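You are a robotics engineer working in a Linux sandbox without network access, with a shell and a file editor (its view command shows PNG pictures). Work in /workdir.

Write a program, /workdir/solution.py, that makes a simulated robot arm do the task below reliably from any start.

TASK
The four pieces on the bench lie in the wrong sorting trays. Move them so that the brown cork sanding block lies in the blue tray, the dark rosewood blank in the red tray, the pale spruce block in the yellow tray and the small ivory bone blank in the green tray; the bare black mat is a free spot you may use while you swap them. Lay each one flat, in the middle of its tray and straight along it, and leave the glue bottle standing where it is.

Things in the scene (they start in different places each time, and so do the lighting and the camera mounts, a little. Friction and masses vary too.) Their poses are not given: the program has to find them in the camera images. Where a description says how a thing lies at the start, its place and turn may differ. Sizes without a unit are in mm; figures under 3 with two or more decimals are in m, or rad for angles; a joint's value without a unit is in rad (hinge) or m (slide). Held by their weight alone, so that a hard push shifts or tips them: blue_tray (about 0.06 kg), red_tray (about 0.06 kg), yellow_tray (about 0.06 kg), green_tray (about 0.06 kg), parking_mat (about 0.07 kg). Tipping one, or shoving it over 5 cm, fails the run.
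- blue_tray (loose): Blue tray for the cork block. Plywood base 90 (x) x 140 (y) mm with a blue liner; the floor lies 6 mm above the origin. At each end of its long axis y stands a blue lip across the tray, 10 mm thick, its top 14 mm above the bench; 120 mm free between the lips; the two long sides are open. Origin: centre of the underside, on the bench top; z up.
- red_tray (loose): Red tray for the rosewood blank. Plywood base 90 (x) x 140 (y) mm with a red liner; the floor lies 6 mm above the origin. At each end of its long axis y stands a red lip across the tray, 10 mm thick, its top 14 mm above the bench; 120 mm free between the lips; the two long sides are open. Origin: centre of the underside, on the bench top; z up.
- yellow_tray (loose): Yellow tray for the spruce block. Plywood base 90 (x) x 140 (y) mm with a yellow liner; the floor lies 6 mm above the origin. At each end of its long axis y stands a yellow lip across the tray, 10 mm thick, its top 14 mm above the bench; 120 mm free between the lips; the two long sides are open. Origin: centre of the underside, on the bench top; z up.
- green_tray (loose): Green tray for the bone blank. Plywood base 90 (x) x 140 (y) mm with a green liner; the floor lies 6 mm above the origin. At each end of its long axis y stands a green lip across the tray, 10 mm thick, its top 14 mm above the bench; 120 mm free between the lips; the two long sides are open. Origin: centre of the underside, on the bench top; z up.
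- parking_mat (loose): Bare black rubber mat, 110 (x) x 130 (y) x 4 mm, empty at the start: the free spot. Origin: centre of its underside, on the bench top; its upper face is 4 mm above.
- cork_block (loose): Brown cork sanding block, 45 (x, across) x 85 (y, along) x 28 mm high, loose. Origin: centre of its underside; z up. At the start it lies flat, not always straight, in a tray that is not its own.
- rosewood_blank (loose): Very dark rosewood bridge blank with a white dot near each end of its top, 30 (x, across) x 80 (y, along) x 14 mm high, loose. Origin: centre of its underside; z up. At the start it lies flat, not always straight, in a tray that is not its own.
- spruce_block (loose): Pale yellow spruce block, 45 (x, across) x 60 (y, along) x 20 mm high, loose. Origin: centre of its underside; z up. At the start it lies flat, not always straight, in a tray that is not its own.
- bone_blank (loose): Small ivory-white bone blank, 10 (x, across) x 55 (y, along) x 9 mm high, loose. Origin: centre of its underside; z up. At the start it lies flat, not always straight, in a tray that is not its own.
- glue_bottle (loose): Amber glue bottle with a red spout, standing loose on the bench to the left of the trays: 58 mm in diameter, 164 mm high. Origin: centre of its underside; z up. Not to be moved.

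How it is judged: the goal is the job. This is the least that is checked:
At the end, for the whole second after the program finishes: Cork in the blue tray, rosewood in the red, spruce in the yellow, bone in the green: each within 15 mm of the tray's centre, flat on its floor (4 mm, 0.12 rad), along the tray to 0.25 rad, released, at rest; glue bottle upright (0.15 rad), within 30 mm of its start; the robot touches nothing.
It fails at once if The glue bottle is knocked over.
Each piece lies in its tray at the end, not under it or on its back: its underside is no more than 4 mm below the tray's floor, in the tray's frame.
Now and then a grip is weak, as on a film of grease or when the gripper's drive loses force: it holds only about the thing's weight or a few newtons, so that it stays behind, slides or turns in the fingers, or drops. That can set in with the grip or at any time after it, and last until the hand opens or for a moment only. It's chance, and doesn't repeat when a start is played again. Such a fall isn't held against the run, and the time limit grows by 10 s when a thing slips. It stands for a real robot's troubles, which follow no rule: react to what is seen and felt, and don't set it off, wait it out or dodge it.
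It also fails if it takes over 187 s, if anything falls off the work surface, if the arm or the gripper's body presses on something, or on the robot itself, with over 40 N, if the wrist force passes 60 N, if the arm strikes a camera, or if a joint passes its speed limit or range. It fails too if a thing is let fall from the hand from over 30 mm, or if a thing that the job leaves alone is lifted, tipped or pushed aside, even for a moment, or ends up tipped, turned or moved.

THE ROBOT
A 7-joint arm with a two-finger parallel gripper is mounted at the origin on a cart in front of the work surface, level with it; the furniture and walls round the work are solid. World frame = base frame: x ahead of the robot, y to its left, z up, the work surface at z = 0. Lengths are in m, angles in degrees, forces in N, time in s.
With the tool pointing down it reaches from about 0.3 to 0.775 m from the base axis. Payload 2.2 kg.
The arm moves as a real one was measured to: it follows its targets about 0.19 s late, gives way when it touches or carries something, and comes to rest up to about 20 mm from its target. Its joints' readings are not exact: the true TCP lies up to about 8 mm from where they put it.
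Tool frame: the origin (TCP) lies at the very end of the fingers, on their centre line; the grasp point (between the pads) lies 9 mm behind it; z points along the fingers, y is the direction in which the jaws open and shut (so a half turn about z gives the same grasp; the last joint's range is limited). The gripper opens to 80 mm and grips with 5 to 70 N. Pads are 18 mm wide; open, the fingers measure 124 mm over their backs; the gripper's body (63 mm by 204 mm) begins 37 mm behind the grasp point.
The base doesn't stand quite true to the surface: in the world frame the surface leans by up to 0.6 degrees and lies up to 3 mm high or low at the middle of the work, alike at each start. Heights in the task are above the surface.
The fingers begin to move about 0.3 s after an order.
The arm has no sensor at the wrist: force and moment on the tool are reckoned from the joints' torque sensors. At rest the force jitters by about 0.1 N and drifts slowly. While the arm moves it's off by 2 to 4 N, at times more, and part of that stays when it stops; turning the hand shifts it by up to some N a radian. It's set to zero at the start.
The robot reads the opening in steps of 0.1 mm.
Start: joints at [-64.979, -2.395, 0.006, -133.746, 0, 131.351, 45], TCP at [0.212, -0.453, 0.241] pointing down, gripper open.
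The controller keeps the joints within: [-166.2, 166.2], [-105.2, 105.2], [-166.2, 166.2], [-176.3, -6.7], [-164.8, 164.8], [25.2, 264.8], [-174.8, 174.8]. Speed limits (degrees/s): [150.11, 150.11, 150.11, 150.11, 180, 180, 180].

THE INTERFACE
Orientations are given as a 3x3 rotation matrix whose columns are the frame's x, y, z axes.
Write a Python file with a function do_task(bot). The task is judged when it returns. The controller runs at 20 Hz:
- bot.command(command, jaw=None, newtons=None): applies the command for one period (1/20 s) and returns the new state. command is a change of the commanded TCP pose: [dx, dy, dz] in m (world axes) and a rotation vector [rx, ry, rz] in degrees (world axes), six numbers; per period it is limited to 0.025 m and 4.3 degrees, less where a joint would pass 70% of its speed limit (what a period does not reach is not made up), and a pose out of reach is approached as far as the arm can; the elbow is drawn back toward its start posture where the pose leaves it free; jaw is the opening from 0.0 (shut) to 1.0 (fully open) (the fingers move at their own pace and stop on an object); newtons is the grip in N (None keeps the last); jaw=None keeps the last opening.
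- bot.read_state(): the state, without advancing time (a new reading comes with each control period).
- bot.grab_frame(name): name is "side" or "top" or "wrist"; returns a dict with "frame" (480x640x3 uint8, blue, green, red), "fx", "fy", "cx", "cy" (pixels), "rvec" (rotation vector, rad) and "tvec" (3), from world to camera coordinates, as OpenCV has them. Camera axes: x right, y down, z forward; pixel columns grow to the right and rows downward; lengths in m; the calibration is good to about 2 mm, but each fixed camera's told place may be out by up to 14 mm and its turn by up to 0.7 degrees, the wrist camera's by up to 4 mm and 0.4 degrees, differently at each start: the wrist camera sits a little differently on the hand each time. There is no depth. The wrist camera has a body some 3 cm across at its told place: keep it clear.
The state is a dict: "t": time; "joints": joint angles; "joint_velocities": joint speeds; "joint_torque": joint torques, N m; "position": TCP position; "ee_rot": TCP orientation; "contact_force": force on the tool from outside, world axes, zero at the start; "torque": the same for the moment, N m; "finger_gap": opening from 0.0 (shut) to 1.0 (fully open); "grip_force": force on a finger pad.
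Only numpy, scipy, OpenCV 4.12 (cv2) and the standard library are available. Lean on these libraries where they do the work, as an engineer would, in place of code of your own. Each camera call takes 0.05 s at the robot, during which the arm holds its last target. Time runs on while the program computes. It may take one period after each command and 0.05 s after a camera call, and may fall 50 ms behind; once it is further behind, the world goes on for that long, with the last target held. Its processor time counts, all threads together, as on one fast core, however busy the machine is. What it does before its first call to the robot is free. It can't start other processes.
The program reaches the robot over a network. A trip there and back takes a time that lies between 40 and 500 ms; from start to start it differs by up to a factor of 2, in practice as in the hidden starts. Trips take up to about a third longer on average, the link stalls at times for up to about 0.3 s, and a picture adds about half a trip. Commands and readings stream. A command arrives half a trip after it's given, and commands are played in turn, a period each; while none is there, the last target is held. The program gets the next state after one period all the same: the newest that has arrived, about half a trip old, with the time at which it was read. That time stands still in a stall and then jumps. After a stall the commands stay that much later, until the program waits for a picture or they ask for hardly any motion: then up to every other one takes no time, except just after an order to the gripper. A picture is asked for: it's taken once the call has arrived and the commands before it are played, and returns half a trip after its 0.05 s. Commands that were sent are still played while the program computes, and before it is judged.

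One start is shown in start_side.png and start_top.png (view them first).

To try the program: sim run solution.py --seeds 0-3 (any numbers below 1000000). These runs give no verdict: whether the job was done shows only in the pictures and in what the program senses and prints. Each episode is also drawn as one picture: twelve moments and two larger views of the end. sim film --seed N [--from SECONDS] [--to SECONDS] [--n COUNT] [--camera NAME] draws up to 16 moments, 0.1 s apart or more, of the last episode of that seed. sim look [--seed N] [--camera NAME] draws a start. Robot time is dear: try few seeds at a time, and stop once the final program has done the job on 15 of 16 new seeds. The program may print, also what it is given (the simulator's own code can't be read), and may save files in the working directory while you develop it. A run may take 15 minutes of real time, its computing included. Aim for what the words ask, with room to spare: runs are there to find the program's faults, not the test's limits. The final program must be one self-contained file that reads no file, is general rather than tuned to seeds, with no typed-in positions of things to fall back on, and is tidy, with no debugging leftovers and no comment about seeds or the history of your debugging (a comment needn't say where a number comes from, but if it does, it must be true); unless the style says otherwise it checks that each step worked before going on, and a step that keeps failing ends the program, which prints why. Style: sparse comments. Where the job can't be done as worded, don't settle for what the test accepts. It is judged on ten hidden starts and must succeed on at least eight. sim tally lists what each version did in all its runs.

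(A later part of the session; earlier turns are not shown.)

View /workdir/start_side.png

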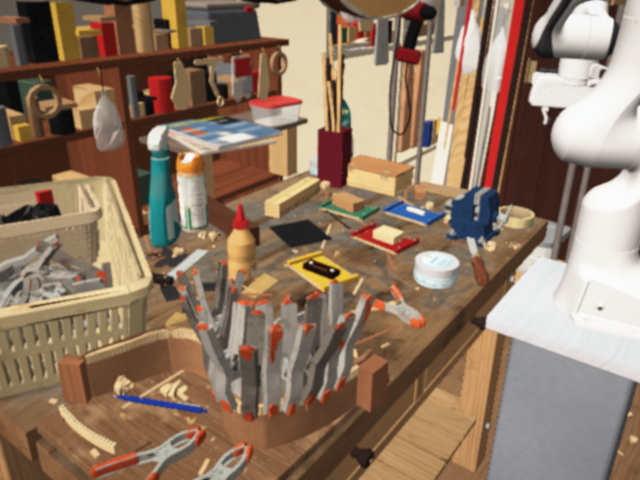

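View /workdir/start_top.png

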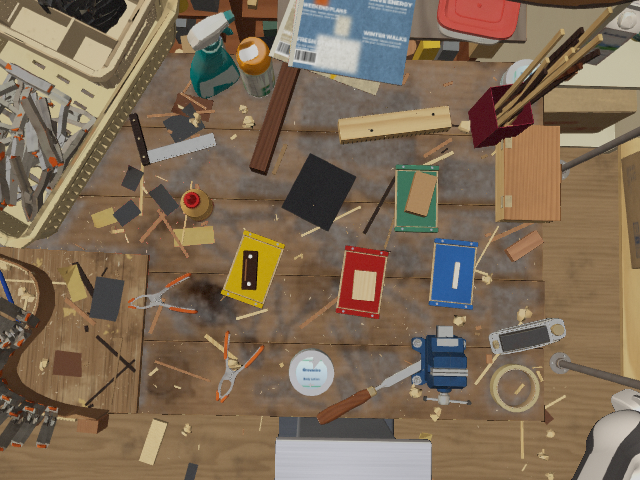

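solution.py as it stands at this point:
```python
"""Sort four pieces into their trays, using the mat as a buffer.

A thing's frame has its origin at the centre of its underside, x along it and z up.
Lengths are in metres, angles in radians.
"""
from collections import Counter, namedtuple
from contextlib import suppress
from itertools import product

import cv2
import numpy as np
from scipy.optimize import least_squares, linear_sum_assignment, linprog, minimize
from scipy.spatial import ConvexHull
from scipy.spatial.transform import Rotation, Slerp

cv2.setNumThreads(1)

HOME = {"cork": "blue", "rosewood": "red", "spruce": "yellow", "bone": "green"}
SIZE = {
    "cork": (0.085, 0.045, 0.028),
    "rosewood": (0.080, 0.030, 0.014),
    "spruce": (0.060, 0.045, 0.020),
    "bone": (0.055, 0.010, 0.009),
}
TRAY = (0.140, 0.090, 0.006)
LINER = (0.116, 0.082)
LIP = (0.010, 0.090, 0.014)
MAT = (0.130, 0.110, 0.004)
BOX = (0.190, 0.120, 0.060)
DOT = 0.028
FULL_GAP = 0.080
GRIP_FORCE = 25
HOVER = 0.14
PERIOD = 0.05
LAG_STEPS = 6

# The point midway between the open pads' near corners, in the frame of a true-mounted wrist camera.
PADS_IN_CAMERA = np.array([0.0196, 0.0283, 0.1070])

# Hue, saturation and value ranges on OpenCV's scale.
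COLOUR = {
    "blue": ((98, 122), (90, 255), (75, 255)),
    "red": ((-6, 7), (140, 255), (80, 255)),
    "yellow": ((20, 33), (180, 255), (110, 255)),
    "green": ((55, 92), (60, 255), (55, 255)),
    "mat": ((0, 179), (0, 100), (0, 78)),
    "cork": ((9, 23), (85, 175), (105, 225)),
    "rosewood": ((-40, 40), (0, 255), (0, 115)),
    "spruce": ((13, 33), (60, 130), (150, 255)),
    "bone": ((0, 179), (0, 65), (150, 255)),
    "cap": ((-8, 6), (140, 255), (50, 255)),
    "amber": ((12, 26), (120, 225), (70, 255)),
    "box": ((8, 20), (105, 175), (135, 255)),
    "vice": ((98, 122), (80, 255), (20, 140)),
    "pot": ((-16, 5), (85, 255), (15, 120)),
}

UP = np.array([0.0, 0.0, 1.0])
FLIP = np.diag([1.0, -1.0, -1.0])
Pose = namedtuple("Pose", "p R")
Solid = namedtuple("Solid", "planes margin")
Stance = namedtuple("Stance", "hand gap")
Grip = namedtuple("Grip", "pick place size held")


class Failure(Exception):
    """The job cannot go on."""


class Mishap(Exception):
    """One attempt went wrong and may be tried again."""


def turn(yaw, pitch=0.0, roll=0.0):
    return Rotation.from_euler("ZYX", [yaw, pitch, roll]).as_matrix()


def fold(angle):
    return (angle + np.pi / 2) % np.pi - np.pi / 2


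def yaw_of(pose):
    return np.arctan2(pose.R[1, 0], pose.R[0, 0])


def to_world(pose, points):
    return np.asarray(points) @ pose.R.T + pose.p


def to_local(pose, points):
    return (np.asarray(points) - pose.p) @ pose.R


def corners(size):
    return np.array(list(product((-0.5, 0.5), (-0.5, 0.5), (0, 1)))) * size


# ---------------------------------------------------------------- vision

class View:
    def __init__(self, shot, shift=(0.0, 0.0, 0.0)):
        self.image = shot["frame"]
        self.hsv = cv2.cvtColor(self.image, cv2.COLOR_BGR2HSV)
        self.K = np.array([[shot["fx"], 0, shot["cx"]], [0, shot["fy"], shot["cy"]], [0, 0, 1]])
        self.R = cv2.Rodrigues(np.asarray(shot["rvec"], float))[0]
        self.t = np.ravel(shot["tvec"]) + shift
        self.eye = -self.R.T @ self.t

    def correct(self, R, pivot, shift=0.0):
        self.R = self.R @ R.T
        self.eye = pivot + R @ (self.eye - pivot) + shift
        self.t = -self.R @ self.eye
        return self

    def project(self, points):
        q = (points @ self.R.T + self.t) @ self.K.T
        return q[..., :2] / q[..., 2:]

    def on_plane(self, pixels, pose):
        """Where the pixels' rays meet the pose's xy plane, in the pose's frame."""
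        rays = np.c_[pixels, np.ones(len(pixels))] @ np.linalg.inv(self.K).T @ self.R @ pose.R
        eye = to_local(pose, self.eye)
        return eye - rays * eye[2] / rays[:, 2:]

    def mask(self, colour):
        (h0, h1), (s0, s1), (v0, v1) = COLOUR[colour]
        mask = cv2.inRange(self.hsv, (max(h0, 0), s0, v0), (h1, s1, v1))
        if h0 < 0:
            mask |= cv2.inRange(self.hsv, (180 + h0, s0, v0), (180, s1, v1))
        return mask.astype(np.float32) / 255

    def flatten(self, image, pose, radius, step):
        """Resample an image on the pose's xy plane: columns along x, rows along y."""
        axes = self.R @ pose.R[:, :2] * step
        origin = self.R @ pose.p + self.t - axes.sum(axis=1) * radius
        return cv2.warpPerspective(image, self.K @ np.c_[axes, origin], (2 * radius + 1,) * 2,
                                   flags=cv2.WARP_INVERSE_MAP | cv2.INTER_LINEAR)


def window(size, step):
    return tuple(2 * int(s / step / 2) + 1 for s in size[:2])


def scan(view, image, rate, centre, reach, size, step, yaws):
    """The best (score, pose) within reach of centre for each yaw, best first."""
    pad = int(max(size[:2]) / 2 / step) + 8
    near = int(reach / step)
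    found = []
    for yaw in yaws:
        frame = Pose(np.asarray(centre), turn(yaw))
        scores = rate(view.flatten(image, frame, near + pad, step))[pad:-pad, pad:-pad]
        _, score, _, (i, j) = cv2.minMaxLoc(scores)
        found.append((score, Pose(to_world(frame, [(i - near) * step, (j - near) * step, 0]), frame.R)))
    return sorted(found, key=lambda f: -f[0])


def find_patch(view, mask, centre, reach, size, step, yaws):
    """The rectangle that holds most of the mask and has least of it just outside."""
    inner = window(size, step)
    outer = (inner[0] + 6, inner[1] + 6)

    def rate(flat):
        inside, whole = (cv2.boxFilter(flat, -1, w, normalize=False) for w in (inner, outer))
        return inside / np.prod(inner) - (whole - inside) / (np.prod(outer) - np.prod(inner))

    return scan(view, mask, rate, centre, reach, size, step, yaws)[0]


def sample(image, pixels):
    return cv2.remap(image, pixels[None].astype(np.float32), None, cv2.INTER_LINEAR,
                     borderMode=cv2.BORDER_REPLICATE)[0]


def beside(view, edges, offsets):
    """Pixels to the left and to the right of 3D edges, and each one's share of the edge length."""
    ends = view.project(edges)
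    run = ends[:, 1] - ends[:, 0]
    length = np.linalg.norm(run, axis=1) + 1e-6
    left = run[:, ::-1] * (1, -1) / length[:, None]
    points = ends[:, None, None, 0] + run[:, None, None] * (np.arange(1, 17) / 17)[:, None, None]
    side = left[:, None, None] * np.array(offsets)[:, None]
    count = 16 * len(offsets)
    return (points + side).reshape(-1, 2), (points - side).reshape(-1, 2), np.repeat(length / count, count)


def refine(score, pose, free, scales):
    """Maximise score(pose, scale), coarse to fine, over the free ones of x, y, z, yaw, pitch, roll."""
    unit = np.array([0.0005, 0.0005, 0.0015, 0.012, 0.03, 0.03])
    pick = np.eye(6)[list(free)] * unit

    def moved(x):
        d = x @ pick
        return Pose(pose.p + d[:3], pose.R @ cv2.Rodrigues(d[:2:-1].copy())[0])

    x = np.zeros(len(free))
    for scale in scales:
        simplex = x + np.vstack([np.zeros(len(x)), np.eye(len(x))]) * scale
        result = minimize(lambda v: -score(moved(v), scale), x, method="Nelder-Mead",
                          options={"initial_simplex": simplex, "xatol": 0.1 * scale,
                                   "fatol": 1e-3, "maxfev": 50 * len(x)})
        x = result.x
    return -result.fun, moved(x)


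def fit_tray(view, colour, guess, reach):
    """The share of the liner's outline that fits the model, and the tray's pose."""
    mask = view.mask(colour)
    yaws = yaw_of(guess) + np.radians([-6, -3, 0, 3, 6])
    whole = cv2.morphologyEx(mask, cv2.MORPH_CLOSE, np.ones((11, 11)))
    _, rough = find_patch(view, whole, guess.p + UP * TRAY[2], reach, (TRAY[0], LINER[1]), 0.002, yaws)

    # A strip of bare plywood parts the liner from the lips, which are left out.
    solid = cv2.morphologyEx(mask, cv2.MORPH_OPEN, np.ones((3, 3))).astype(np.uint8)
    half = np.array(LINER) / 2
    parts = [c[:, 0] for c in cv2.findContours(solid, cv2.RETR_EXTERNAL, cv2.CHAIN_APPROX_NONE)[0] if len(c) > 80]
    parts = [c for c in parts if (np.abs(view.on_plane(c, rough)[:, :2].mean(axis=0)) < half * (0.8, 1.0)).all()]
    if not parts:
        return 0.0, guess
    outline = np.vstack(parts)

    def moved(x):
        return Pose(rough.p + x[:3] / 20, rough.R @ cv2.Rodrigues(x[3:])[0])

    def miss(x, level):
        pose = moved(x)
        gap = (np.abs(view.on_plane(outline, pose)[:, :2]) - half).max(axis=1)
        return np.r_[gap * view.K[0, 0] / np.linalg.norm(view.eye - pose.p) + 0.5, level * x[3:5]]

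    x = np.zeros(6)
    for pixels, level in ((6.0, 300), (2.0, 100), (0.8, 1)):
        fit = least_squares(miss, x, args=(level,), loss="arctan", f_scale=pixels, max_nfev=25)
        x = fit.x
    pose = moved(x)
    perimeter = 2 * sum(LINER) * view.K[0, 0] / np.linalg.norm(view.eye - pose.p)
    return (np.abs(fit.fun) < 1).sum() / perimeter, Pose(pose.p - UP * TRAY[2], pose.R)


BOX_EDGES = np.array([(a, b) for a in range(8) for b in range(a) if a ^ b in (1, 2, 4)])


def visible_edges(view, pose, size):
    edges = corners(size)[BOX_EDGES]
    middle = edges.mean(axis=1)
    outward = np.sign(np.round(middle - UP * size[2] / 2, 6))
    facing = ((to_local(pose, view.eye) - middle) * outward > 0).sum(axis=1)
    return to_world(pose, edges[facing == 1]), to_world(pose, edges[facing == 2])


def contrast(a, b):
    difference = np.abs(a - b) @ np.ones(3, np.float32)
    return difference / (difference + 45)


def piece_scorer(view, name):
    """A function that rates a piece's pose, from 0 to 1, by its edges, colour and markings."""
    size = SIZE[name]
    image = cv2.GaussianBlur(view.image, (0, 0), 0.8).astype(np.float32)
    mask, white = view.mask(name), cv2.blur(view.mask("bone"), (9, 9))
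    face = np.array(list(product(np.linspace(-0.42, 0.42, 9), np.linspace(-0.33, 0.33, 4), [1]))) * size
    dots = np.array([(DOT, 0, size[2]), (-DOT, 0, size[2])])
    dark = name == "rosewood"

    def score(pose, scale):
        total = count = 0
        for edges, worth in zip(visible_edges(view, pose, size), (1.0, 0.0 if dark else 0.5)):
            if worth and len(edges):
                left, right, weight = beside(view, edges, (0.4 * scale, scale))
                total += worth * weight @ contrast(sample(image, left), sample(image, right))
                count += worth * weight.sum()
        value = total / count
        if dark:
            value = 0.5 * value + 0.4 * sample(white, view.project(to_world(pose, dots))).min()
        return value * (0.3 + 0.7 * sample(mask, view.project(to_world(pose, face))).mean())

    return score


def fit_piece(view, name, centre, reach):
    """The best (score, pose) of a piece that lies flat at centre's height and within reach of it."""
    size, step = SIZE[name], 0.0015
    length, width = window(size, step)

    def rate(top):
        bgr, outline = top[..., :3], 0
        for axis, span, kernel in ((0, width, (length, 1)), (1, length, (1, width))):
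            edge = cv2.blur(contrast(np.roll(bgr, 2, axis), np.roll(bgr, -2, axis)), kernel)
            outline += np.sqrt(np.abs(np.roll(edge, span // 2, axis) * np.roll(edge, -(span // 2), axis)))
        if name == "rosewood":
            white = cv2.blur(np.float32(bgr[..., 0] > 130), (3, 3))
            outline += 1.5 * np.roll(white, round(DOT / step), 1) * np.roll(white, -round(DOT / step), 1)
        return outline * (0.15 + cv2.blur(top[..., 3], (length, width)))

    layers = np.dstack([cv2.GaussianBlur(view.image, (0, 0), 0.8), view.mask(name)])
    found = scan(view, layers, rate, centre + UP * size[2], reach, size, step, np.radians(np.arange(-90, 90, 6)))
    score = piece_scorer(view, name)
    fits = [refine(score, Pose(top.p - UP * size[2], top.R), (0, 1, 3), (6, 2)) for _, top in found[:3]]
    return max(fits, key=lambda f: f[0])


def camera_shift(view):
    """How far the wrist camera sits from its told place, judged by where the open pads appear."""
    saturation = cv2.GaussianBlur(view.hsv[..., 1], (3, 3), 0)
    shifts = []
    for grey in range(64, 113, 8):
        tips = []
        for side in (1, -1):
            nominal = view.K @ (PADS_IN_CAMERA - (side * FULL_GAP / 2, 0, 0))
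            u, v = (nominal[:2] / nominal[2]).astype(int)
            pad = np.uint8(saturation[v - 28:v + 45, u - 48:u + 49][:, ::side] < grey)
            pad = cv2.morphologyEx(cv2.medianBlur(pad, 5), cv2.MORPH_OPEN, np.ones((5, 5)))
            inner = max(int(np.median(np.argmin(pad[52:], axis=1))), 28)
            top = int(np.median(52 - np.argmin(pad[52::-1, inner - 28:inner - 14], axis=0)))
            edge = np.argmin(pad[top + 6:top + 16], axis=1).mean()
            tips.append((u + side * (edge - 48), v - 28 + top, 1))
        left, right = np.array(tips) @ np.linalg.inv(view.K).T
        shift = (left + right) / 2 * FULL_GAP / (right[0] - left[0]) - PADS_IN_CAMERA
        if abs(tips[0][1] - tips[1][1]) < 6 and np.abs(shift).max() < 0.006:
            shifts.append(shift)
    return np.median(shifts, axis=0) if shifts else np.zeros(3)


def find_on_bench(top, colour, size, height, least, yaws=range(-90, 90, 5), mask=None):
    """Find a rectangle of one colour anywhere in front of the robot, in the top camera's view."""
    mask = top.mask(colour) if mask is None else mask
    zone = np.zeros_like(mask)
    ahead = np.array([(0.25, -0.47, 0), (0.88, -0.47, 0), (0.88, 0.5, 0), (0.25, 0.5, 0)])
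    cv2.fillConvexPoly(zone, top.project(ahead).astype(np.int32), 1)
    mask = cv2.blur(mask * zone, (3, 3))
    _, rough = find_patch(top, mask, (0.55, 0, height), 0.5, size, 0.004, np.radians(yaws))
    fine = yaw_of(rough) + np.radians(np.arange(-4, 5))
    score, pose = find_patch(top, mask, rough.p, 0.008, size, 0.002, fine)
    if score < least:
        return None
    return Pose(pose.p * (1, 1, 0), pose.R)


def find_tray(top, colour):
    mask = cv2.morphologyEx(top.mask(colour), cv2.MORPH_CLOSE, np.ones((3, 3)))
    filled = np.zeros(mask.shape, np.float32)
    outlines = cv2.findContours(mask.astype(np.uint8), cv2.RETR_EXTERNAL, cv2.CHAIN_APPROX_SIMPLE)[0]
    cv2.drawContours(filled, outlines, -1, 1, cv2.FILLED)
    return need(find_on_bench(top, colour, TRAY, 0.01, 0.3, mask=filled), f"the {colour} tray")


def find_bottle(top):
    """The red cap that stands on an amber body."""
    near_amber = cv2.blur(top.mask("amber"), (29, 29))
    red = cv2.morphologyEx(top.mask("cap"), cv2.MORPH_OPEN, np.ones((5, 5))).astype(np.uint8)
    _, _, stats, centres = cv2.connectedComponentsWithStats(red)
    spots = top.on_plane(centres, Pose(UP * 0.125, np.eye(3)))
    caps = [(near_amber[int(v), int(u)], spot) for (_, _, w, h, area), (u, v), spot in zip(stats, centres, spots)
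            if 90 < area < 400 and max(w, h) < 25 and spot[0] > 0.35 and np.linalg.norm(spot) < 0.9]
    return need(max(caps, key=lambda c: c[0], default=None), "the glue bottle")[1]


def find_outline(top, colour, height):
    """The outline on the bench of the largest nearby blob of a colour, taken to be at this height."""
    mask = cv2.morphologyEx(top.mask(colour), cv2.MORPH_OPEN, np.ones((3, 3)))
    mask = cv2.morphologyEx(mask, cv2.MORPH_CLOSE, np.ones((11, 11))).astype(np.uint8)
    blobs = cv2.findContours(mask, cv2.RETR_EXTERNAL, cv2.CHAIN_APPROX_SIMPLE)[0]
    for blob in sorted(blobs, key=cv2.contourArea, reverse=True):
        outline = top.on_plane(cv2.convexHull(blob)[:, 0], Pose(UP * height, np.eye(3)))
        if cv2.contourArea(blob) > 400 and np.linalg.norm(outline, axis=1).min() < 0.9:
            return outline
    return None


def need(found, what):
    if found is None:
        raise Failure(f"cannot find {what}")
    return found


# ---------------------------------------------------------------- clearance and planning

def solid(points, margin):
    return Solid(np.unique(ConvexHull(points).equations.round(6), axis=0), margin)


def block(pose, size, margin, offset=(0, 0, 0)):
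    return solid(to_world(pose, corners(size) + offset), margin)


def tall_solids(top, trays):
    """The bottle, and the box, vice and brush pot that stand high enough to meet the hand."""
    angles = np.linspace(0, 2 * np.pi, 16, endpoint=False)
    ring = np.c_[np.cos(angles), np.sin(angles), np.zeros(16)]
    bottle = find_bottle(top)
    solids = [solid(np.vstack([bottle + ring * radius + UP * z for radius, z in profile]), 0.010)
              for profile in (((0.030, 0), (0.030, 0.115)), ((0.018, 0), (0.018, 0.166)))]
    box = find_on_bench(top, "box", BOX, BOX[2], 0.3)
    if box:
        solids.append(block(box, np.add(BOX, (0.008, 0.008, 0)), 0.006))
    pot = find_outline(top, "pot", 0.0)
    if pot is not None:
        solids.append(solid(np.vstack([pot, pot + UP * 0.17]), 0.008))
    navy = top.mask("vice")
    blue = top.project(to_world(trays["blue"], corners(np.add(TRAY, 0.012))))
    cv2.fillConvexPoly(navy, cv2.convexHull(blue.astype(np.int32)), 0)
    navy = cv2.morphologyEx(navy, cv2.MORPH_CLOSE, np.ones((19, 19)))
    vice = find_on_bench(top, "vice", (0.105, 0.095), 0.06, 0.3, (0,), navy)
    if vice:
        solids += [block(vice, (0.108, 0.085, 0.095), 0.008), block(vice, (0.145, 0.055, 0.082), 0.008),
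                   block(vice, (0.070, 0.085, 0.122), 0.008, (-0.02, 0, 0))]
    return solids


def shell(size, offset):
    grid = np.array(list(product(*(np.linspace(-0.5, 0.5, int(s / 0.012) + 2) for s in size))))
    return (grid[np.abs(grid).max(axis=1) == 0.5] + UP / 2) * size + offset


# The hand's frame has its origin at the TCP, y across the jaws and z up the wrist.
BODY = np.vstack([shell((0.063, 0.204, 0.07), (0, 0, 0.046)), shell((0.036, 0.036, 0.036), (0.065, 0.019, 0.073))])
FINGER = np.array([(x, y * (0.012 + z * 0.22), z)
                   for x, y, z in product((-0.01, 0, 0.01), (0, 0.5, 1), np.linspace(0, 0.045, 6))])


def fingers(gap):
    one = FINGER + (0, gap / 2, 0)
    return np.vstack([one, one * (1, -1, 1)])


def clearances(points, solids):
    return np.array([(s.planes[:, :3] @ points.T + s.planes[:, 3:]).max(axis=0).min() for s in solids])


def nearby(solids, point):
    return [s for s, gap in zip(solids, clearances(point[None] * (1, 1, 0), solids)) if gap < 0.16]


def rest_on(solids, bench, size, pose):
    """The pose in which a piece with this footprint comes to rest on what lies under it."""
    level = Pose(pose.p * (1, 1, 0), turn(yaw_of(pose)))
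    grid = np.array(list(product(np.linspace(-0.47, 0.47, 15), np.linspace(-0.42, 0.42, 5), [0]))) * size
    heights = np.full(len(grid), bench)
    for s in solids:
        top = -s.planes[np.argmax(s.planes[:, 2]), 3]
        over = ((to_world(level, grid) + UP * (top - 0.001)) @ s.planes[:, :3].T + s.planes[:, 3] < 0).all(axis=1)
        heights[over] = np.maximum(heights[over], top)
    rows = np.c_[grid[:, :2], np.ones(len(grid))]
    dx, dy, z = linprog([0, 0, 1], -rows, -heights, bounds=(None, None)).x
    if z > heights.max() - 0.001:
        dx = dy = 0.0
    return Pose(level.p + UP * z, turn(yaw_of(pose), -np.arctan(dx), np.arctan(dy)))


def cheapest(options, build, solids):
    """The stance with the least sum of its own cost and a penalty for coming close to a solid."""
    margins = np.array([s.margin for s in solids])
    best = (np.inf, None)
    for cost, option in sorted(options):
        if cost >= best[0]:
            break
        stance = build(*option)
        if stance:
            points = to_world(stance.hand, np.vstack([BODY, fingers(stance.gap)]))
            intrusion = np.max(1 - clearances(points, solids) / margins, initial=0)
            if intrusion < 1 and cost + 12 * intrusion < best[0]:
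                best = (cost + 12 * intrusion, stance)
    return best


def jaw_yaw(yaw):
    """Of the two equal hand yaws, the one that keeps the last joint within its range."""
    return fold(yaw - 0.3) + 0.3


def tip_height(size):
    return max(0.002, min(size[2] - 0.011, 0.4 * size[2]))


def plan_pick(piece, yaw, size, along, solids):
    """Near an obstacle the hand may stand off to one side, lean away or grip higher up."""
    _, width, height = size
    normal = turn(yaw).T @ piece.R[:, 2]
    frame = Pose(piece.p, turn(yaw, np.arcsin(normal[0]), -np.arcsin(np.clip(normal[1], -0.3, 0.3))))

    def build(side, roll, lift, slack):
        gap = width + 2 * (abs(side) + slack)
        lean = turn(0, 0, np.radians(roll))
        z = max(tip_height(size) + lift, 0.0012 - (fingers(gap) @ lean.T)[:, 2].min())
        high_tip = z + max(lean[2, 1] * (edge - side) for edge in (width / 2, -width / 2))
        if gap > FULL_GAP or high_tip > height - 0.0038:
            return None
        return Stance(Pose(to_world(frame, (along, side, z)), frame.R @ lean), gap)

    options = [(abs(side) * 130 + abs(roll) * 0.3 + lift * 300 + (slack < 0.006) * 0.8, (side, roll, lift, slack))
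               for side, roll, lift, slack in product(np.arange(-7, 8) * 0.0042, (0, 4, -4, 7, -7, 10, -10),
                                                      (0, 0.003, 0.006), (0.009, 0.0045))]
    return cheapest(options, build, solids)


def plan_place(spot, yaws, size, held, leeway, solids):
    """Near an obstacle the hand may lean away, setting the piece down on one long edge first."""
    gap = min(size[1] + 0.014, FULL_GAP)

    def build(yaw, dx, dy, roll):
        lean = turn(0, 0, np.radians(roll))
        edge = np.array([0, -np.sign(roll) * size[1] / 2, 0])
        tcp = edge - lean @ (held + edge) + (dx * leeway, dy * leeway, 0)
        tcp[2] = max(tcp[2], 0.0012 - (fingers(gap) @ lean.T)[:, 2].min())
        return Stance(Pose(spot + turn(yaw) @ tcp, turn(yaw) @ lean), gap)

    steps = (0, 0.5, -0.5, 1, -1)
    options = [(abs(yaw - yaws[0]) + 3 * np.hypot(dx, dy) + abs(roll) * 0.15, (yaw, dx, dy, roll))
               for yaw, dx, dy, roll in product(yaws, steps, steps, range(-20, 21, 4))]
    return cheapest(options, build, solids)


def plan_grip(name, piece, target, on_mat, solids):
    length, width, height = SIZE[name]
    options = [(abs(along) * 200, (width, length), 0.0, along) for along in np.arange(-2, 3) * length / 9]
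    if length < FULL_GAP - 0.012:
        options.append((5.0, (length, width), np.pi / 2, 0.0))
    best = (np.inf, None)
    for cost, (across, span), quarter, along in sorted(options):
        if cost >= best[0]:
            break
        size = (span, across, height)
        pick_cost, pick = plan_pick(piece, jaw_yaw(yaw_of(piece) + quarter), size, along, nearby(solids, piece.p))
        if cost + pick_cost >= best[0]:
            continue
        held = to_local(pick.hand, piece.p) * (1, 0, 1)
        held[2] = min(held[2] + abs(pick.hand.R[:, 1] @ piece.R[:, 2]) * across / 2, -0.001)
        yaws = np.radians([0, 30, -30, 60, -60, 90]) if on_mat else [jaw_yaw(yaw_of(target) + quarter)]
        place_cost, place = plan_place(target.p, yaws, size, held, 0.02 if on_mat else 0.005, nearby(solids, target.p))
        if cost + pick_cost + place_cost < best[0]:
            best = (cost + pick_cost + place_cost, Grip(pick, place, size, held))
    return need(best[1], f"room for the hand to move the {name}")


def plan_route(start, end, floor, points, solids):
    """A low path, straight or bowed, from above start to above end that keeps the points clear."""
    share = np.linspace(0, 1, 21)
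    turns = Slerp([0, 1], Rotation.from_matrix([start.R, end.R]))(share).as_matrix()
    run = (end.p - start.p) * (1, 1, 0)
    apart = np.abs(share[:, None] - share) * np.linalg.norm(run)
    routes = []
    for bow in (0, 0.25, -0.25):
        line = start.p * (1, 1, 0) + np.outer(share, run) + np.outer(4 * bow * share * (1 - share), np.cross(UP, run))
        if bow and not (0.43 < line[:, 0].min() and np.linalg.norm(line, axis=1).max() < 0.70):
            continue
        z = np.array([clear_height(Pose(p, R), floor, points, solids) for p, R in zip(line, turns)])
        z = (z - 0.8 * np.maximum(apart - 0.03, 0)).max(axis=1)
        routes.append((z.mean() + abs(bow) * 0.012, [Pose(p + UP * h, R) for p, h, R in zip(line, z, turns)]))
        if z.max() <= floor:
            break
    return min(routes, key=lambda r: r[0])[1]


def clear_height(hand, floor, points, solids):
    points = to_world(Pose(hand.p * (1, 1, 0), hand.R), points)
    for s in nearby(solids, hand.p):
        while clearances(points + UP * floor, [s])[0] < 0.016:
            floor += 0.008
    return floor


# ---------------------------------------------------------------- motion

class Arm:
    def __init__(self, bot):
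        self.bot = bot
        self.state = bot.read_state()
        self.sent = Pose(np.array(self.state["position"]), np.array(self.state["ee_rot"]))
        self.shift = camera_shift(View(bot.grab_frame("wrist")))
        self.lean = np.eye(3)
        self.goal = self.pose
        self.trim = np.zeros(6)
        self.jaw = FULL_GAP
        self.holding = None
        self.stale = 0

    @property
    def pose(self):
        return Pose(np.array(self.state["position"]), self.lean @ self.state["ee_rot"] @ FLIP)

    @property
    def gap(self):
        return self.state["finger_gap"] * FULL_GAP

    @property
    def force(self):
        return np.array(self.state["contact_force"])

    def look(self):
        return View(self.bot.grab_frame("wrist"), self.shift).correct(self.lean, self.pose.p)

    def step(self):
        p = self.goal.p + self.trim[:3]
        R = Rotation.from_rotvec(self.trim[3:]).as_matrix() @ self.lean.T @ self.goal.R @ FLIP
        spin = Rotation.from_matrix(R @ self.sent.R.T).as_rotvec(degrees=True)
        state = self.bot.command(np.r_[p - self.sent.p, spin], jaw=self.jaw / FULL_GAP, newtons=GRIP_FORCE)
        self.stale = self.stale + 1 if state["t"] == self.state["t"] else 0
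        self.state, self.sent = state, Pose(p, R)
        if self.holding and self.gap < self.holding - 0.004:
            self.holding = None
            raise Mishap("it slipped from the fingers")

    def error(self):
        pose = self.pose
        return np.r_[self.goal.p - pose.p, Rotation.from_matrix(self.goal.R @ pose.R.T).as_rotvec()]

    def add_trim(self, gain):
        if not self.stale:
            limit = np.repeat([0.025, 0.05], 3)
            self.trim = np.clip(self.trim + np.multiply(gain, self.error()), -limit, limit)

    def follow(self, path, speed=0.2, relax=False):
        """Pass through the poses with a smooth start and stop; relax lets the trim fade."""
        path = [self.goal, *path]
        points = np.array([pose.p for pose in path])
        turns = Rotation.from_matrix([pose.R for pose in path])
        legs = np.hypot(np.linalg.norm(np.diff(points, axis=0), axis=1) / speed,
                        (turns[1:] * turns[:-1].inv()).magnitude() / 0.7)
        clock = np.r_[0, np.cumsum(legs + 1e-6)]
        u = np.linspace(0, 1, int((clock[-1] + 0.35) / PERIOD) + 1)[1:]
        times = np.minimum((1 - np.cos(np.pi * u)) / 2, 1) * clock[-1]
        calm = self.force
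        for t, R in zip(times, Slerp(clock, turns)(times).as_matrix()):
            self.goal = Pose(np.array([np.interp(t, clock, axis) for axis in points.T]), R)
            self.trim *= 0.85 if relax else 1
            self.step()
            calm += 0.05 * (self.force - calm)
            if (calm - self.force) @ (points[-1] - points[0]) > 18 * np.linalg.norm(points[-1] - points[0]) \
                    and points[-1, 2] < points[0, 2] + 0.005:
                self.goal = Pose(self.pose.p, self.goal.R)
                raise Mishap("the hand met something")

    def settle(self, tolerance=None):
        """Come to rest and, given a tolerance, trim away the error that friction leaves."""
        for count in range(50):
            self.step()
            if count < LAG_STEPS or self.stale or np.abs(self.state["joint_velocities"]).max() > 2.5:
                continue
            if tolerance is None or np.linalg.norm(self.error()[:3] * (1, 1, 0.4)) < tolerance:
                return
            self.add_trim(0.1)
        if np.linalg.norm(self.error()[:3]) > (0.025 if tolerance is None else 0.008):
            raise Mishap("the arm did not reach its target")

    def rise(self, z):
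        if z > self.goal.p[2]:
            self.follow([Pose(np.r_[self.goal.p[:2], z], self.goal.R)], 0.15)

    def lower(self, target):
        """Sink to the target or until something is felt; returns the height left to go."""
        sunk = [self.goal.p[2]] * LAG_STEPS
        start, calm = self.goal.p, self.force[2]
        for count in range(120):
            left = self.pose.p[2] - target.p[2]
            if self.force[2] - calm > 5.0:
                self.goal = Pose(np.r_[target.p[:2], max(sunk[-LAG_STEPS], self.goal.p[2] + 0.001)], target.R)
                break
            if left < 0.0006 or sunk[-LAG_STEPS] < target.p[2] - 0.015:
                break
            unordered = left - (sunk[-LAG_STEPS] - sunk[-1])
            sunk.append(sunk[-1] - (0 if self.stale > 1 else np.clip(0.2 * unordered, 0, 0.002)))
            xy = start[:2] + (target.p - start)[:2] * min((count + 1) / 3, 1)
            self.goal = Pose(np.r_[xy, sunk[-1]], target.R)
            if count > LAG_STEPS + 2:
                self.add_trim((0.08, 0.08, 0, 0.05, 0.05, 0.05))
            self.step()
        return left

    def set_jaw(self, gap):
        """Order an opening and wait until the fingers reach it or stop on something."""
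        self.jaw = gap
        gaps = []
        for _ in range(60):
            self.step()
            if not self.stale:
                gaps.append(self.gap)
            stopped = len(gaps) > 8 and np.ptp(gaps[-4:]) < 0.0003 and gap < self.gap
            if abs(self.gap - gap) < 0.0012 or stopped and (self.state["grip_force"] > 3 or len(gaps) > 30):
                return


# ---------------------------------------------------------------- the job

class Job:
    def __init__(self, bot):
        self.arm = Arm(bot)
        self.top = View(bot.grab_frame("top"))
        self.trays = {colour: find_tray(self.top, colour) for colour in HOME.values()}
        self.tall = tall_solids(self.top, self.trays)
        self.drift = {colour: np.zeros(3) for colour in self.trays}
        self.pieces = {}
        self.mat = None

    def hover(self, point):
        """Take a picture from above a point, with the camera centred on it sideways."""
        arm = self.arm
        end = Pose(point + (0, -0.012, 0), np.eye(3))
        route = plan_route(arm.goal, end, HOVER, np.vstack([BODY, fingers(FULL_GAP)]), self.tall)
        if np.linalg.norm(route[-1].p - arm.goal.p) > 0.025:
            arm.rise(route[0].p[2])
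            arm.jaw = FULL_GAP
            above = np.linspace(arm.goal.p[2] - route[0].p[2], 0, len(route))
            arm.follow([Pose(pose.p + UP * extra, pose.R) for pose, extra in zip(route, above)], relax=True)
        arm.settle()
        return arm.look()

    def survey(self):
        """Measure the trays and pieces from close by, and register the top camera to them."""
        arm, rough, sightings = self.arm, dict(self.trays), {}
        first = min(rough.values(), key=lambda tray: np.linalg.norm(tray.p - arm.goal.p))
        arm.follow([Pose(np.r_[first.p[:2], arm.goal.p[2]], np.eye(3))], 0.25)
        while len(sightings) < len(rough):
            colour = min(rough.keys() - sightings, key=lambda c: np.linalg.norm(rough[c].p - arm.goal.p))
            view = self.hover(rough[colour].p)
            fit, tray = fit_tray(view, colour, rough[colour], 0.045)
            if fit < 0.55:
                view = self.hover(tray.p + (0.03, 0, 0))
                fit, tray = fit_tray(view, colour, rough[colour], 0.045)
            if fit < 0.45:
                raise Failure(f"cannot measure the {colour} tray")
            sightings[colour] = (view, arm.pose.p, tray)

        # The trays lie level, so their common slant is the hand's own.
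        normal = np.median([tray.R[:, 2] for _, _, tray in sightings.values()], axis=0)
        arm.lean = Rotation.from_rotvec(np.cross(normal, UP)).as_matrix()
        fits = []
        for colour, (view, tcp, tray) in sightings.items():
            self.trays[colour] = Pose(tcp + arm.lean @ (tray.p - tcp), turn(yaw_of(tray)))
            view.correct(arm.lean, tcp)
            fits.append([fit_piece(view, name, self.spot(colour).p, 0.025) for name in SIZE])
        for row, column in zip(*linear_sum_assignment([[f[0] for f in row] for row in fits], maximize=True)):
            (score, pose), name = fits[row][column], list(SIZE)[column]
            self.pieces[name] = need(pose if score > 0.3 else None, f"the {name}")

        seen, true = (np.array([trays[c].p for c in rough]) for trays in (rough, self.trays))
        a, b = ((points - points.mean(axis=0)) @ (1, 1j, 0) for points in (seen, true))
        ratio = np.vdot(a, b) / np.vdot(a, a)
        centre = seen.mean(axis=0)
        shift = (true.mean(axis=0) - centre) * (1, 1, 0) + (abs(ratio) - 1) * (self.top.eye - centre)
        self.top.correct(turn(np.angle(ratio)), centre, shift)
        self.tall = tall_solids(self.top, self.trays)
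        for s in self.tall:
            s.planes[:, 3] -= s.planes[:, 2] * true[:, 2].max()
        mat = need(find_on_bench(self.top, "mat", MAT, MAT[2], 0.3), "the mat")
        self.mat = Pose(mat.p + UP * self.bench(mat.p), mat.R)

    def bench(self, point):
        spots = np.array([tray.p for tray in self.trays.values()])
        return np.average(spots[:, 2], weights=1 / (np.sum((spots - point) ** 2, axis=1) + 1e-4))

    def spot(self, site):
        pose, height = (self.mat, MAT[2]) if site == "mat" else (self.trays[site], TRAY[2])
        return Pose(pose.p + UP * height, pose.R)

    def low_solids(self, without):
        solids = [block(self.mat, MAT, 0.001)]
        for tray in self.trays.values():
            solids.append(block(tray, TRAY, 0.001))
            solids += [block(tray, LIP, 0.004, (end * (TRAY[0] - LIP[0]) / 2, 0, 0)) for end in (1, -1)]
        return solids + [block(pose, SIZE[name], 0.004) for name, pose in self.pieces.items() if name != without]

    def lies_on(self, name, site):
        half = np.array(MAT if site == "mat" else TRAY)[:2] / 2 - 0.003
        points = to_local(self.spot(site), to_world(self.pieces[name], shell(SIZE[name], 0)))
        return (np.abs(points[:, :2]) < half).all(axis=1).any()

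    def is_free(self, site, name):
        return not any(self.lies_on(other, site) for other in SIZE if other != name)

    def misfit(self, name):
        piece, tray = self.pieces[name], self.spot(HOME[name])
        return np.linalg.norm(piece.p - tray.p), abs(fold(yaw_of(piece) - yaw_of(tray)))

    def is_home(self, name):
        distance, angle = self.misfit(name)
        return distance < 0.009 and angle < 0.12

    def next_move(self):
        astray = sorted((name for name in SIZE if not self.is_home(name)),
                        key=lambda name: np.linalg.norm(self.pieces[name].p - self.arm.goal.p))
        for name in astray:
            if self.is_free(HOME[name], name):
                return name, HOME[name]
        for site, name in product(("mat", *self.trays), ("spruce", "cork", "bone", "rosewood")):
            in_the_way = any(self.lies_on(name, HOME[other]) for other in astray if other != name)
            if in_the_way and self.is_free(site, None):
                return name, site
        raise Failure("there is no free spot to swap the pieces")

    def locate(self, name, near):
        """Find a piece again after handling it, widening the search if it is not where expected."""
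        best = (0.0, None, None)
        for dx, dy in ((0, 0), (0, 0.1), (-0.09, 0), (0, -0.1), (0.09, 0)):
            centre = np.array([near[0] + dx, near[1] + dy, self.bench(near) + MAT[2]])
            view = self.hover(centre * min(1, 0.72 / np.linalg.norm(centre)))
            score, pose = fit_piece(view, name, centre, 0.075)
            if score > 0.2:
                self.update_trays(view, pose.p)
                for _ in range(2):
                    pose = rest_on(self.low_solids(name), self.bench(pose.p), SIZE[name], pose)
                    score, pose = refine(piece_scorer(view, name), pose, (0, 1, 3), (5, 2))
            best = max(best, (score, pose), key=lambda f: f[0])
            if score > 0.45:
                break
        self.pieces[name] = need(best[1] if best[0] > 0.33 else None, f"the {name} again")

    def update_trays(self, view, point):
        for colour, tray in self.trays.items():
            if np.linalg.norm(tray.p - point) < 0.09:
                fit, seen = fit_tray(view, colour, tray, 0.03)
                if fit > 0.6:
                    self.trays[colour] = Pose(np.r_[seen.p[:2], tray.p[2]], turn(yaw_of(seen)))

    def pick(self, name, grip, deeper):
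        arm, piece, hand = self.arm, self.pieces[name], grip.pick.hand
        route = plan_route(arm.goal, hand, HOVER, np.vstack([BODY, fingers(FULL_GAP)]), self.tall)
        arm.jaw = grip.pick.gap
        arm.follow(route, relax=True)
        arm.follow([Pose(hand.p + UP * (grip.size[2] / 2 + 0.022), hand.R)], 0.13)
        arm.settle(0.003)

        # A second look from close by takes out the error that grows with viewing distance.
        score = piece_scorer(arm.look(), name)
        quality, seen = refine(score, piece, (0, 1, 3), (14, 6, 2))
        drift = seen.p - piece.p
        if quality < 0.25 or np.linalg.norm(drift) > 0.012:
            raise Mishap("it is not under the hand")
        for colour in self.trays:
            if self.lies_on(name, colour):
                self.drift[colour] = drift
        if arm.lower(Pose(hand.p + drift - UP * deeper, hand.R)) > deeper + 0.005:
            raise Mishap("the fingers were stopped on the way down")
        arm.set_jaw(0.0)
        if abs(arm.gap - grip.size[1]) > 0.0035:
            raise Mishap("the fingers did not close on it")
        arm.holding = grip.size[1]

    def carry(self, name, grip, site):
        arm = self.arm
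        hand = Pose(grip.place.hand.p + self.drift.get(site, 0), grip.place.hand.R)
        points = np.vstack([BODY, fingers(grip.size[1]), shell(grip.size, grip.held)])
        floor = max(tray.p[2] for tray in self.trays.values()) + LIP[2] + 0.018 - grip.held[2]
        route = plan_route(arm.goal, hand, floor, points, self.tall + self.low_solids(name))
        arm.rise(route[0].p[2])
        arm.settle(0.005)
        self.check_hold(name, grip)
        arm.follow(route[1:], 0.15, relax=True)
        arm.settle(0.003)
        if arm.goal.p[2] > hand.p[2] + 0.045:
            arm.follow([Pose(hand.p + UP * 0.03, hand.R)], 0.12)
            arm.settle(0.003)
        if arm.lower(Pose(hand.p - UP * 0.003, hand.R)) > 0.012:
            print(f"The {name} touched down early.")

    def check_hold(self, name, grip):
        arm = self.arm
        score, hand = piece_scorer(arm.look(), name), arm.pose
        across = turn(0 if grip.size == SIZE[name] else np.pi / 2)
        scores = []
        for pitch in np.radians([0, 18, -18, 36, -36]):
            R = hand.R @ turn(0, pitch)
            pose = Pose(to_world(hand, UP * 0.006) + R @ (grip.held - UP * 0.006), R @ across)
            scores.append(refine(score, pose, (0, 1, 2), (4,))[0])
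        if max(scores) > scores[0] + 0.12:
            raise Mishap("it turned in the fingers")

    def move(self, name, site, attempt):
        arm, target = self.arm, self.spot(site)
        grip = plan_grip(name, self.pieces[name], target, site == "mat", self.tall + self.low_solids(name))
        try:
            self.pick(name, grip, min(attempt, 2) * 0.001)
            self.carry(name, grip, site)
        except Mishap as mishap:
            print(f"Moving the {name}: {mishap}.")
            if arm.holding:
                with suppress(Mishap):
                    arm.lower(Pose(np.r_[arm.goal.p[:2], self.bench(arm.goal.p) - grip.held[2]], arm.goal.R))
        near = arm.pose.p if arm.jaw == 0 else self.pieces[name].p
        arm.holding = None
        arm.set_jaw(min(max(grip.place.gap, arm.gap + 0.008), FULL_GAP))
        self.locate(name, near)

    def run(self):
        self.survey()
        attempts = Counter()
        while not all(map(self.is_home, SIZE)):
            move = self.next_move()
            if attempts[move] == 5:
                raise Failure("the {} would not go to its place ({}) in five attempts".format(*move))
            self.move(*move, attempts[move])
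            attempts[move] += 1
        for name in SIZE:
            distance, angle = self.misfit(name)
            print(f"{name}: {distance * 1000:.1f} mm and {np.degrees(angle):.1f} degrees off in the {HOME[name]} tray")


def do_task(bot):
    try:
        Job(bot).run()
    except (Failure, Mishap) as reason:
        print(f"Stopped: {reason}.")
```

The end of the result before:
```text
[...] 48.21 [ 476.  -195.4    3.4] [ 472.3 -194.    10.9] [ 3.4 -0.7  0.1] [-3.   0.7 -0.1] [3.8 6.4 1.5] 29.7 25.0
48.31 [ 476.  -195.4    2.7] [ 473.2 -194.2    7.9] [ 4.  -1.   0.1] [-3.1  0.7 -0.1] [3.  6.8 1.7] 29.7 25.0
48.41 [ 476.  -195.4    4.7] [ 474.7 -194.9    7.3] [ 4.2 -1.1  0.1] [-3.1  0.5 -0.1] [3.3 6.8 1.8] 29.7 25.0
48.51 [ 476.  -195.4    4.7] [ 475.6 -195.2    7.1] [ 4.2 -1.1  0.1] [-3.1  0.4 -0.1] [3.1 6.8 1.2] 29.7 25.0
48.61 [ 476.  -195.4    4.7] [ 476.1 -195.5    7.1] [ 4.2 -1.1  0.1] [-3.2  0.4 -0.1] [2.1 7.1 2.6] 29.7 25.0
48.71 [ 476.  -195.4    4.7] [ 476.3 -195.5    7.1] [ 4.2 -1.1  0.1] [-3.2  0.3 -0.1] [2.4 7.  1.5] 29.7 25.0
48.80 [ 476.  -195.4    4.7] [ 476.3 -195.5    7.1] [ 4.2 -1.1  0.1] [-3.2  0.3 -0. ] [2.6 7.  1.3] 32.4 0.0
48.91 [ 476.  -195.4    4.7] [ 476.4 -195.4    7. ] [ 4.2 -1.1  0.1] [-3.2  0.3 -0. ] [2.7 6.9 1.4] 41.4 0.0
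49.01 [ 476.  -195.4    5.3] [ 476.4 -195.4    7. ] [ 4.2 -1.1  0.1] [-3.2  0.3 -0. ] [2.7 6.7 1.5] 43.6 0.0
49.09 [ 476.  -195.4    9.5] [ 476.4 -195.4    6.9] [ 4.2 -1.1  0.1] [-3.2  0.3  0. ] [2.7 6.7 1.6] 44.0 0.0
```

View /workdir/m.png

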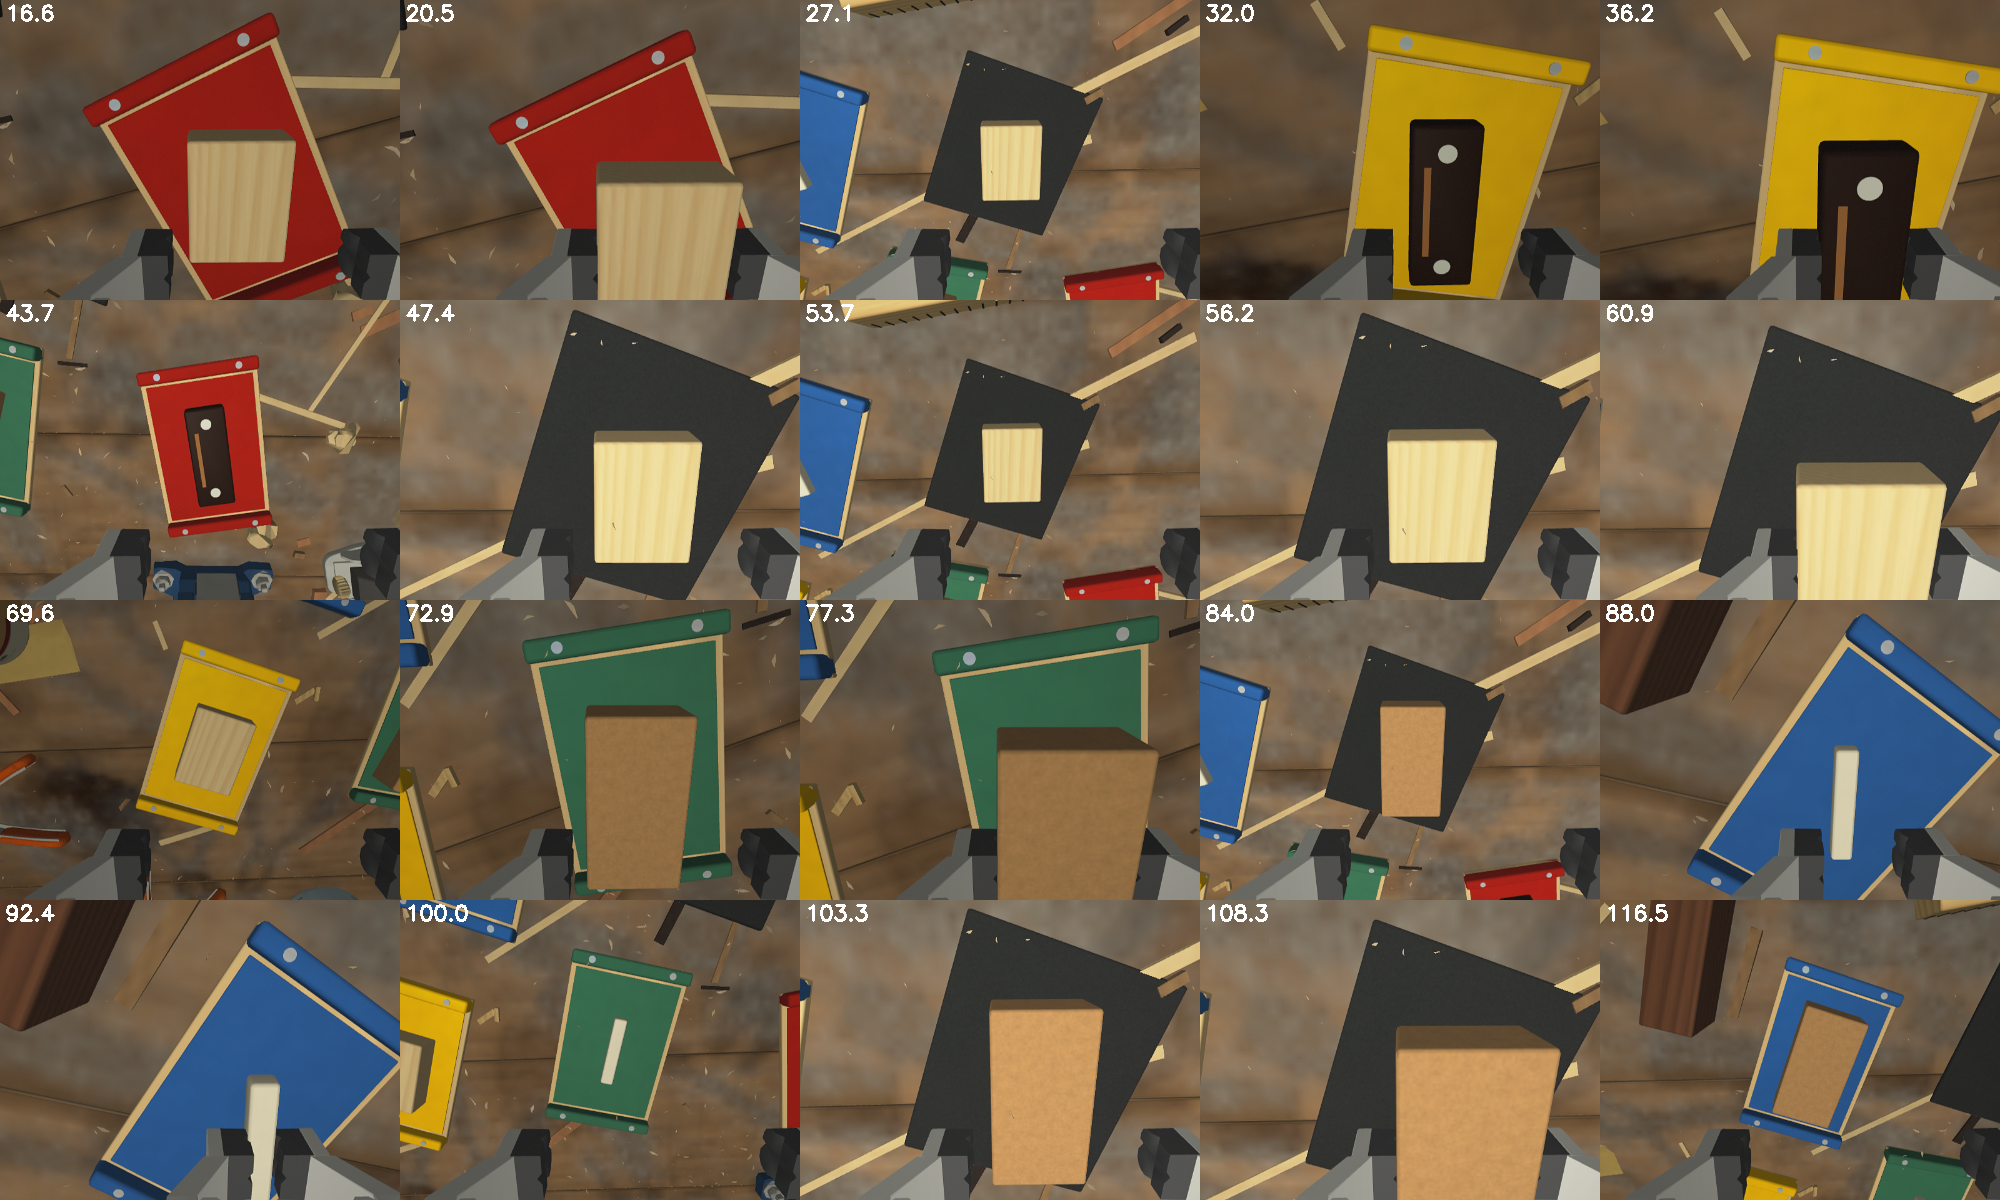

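```bash
cd /workdir; python3 - <<'E'
s=open('solution.py').read()
def rep(a,b,n=1):
    global s
    assert s.count(a)>=1,a
    s=s.replace(a,b)
rep('''    def follow(self, path, speed=0.2, relax=False):
        """Pass through the poses with a smooth start and stop; relax lets the trim fade."""
''','''    def usual_trim(self, climb):
        """Joint friction pulls the hand toward the base as it sinks, and outward and down as it rises."""
        outward = self.goal.p * (1, 1, 0) / np.linalg.norm(self.goal.p[:2])
        return np.r_[-0.005 * climb * outward + 0.003 * (1 + climb) * UP, 0.01 * climb * np.cross(UP, outward)]

    def follow(self, path, speed=0.2):
        """Pass through the poses with a smooth start and stop."""
''')
rep('''        calm = self.force
        for t''','''        heading = (points[-1] - points[0]) / (np.linalg.norm(points[-1] - points[0]) + 0.001)
        calm = self.force
        for t''')
rep("self.trim *= 0.85 if relax else 1","self.trim += 0.2 * (self.usual_trim(heading[2]) - self.trim)")
rep('''            if (calm - self.force) @ (points[-1] - points[0]) > 18 * np.linalg.norm(points[-1] - points[0]) \\
                    and points[-1, 2] < points[0, 2] + 0.005:''','''            if heading[2] < 0.8 and (calm - self.force) @ heading > 18:''')
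rep(", relax=True","")
rep('''        sunk = [self.goal.p[2]] * LAG_STEPS
        start, calm = self.goal.p, self.force[2]
''','''        sunk = [self.goal.p[2] + self.trim[2]] * LAG_STEPS
        start, calm = self.goal.p, self.force[2]
        self.trim[2] = 0
        change = self.usual_trim(-1) - self.trim if not self.sinking else 0
''')
rep('''            if count > LAG_STEPS + 2:
''','''            if count < 5:
                self.trim += change / 5
            elif count > LAG_STEPS + 2:
''')
rep('''        change = self.usual_trim(-1) - self.trim if not self.sinking else 0
''','''        change = 0 if self.sinking else self.usual_trim(-1) - self.trim
''')
rep('''        calm = self.force
        for t''','''        calm, self.sinking = self.force, heading[2] < -0.8
        for t''')
rep('''        self.stale = 0

''','''        self.sinking = False
        self.stale = 0

''')
rep('''        arm.follow(route[1:], 0.15)
        arm.settle(0.003)''','''        arm.follow(route[1:], 0.12)
        arm.settle(0.004)''')
rep("return max(0.002, min","return max(0.0025, min")
rep('''                total += worth * weight @''','''                weight = weight * (left[:, 1] < len(image)) + 1e-6
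                total += worth * weight @''')
rep('''            value = 0.5 * value + 0.4 * sample(white, view.project(to_world(pose, dots))).min()
        return value * (0.3 + 0.7 * sample(mask, view.project(to_world(pose, face))).mean())
''','''            value = 0.5 * value + 0.4 * in_view(white, to_world(pose, dots)).min()
        return value * (0.3 + 0.7 * in_view(mask, to_world(pose, face)).mean())
''')
rep('''    def score(pose, scale):
        total =''','''    def in_view(layer, points):
        pixels = view.project(points)
        return sample(layer, pixels[pixels[:, 1] <= max(len(layer), pixels[:, 1].min())])

    def score(pose, scale):
        total =''')
rep("[0, 18, -18, 36, -36]","[0, 22, -22, 44, -44]")
rep("refine(score, pose, (0, 1, 2), (4,))","refine(score, pose, (0, 1, 3), (16, 6))")
rep('''        self.locate(name, near)
''','''        self.locate(name, near)
        for other in SIZE:
            if other != name and np.linalg.norm(self.pieces[other].p - self.pieces[name].p) < 0.08:
                self.locate(other, self.pieces[other].p)
''')
rep('''                    pose = rest_on(self.low_solids(name), self''','''                    pose = rest_on(self.low_solids(name), self''')
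open('solution.py','w').write(s)
E
python3 - <<'E'
import sys;sys.path.insert(0,'/workdir')
from solution import *
import pickle
for k,names in (('662928','spruce rosewood spruce cork bone cork'),('644056','spruce rosewood bone cork spruce')):
    L,IM=pickle.load(open(f'/workdir/data/run_{k}.pkl','rb'));names=names.split()
    for t,im,K,R,tt in IM:
        l=[l for l in L if l[2]['t']==t][-1]
        if l[2]['grip_force']<5: continue
        n=names.pop(0);v=View(dict(frame=im,fx=K[0,0],fy=K[1,1],cx=K[0,2],cy=K[1,2],rvec=cv2.Rodrigues(R)[0],tvec=tt));hand=Pose(l[2]['position'],l[3]);sc=piece_scorer(v,n);o=[]
        for pitch in np.radians([0,22,-22,44,-44]):
            R=hand.R@turn(0,pitch);p=Pose(to_world(hand,UP*.006)+R@(-UP*tip_height(SIZE[n])-UP*.006),R);r=refine(sc,p,(0,1,3),(16,6));o.append((round(float(r[0]),2),(to_local(p,r[1].p)[:2]*1e3).round(1).tolist()))
        print(n,o)
E
```

```text
spruce [(0.78, [-1.3, -0.5]), (0.7, [-6.8, -0.8]), (0.61, [-6.7, -0.7]), (0.67, [-5.3, -0.6]), (0.43, [0.3, -0.5])]
rosewood [(0.73, [-1.8, -1.2]), (0.59, [-5.1, -1.3]), (0.24, [2.4, -1.4]), (0.24, [1.1, -1.8]), (0.21, [8.8, -0.7])]
spruce [(0.81, [-1.7, -1.0]), (0.61, [1.1, -0.5]), (0.55, [-0.7, -0.3]), (0.58, [1.0, -0.5]), (0.47, [-0.3, -0.4])]
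cork [(0.71, [-1.7, -0.8]), (0.47, [0.0, -1.1]), (0.47, [-0.7, -0.9]), (0.54, [-5.9, -1.1]), (0.33, [0.4, 2.2])]
bone [(0.58, [-2.3, -2.3]), (0.57, [-5.1, -2.5]), (0.55, [1.8, -1.2]), (0.57, [0.1, -2.6]), (0.55, [4.5, -0.5])]
cork [(0.75, [-1.0, -0.7]), (0.48, [0.7, -0.5]), (0.49, [-0.4, -0.1]), (0.59, [-5.3, -0.4]), (0.42, [1.1, -1.4])]
spruce [(0.79, [-0.5, -0.5]), (0.69, [-5.9, -0.2]), (0.57, [-6.3, -0.7]), (0.67, [-4.7, -0.2]), (0.45, [0.5, -2.8])]
rosewood [(0.73, [-1.4, -0.6]), (0.59, [-4.8, -0.6]), (0.23, [2.2, -0.4]), (0.54, [-3.7, -10.2]), (0.15, [1.8, -0.7])]
bone [(0.66, [-1.7, -2.2]), (0.65, [-4.0, -2.5]), (0.65, [1.4, -2.2]), (0.67, [-1.3, -3.7]), (0.56, [4.7, -1.5])]
cork [(0.56, [-0.3, -0.4]), (0.54, [0.7, -0.1]), (0.44, [-0.2, -0.5]), (0.52, [-4.0, -0.2]), (0.34, [5.3, -0.6])]
spruce [(0.83, [-1.5, -0.9]), (0.66, [1.0, -1.0]), (0.49, [-0.3, -0.5]), (0.6, [1.1, -1.1]), (0.43, [-0.2, 0.3])]
```

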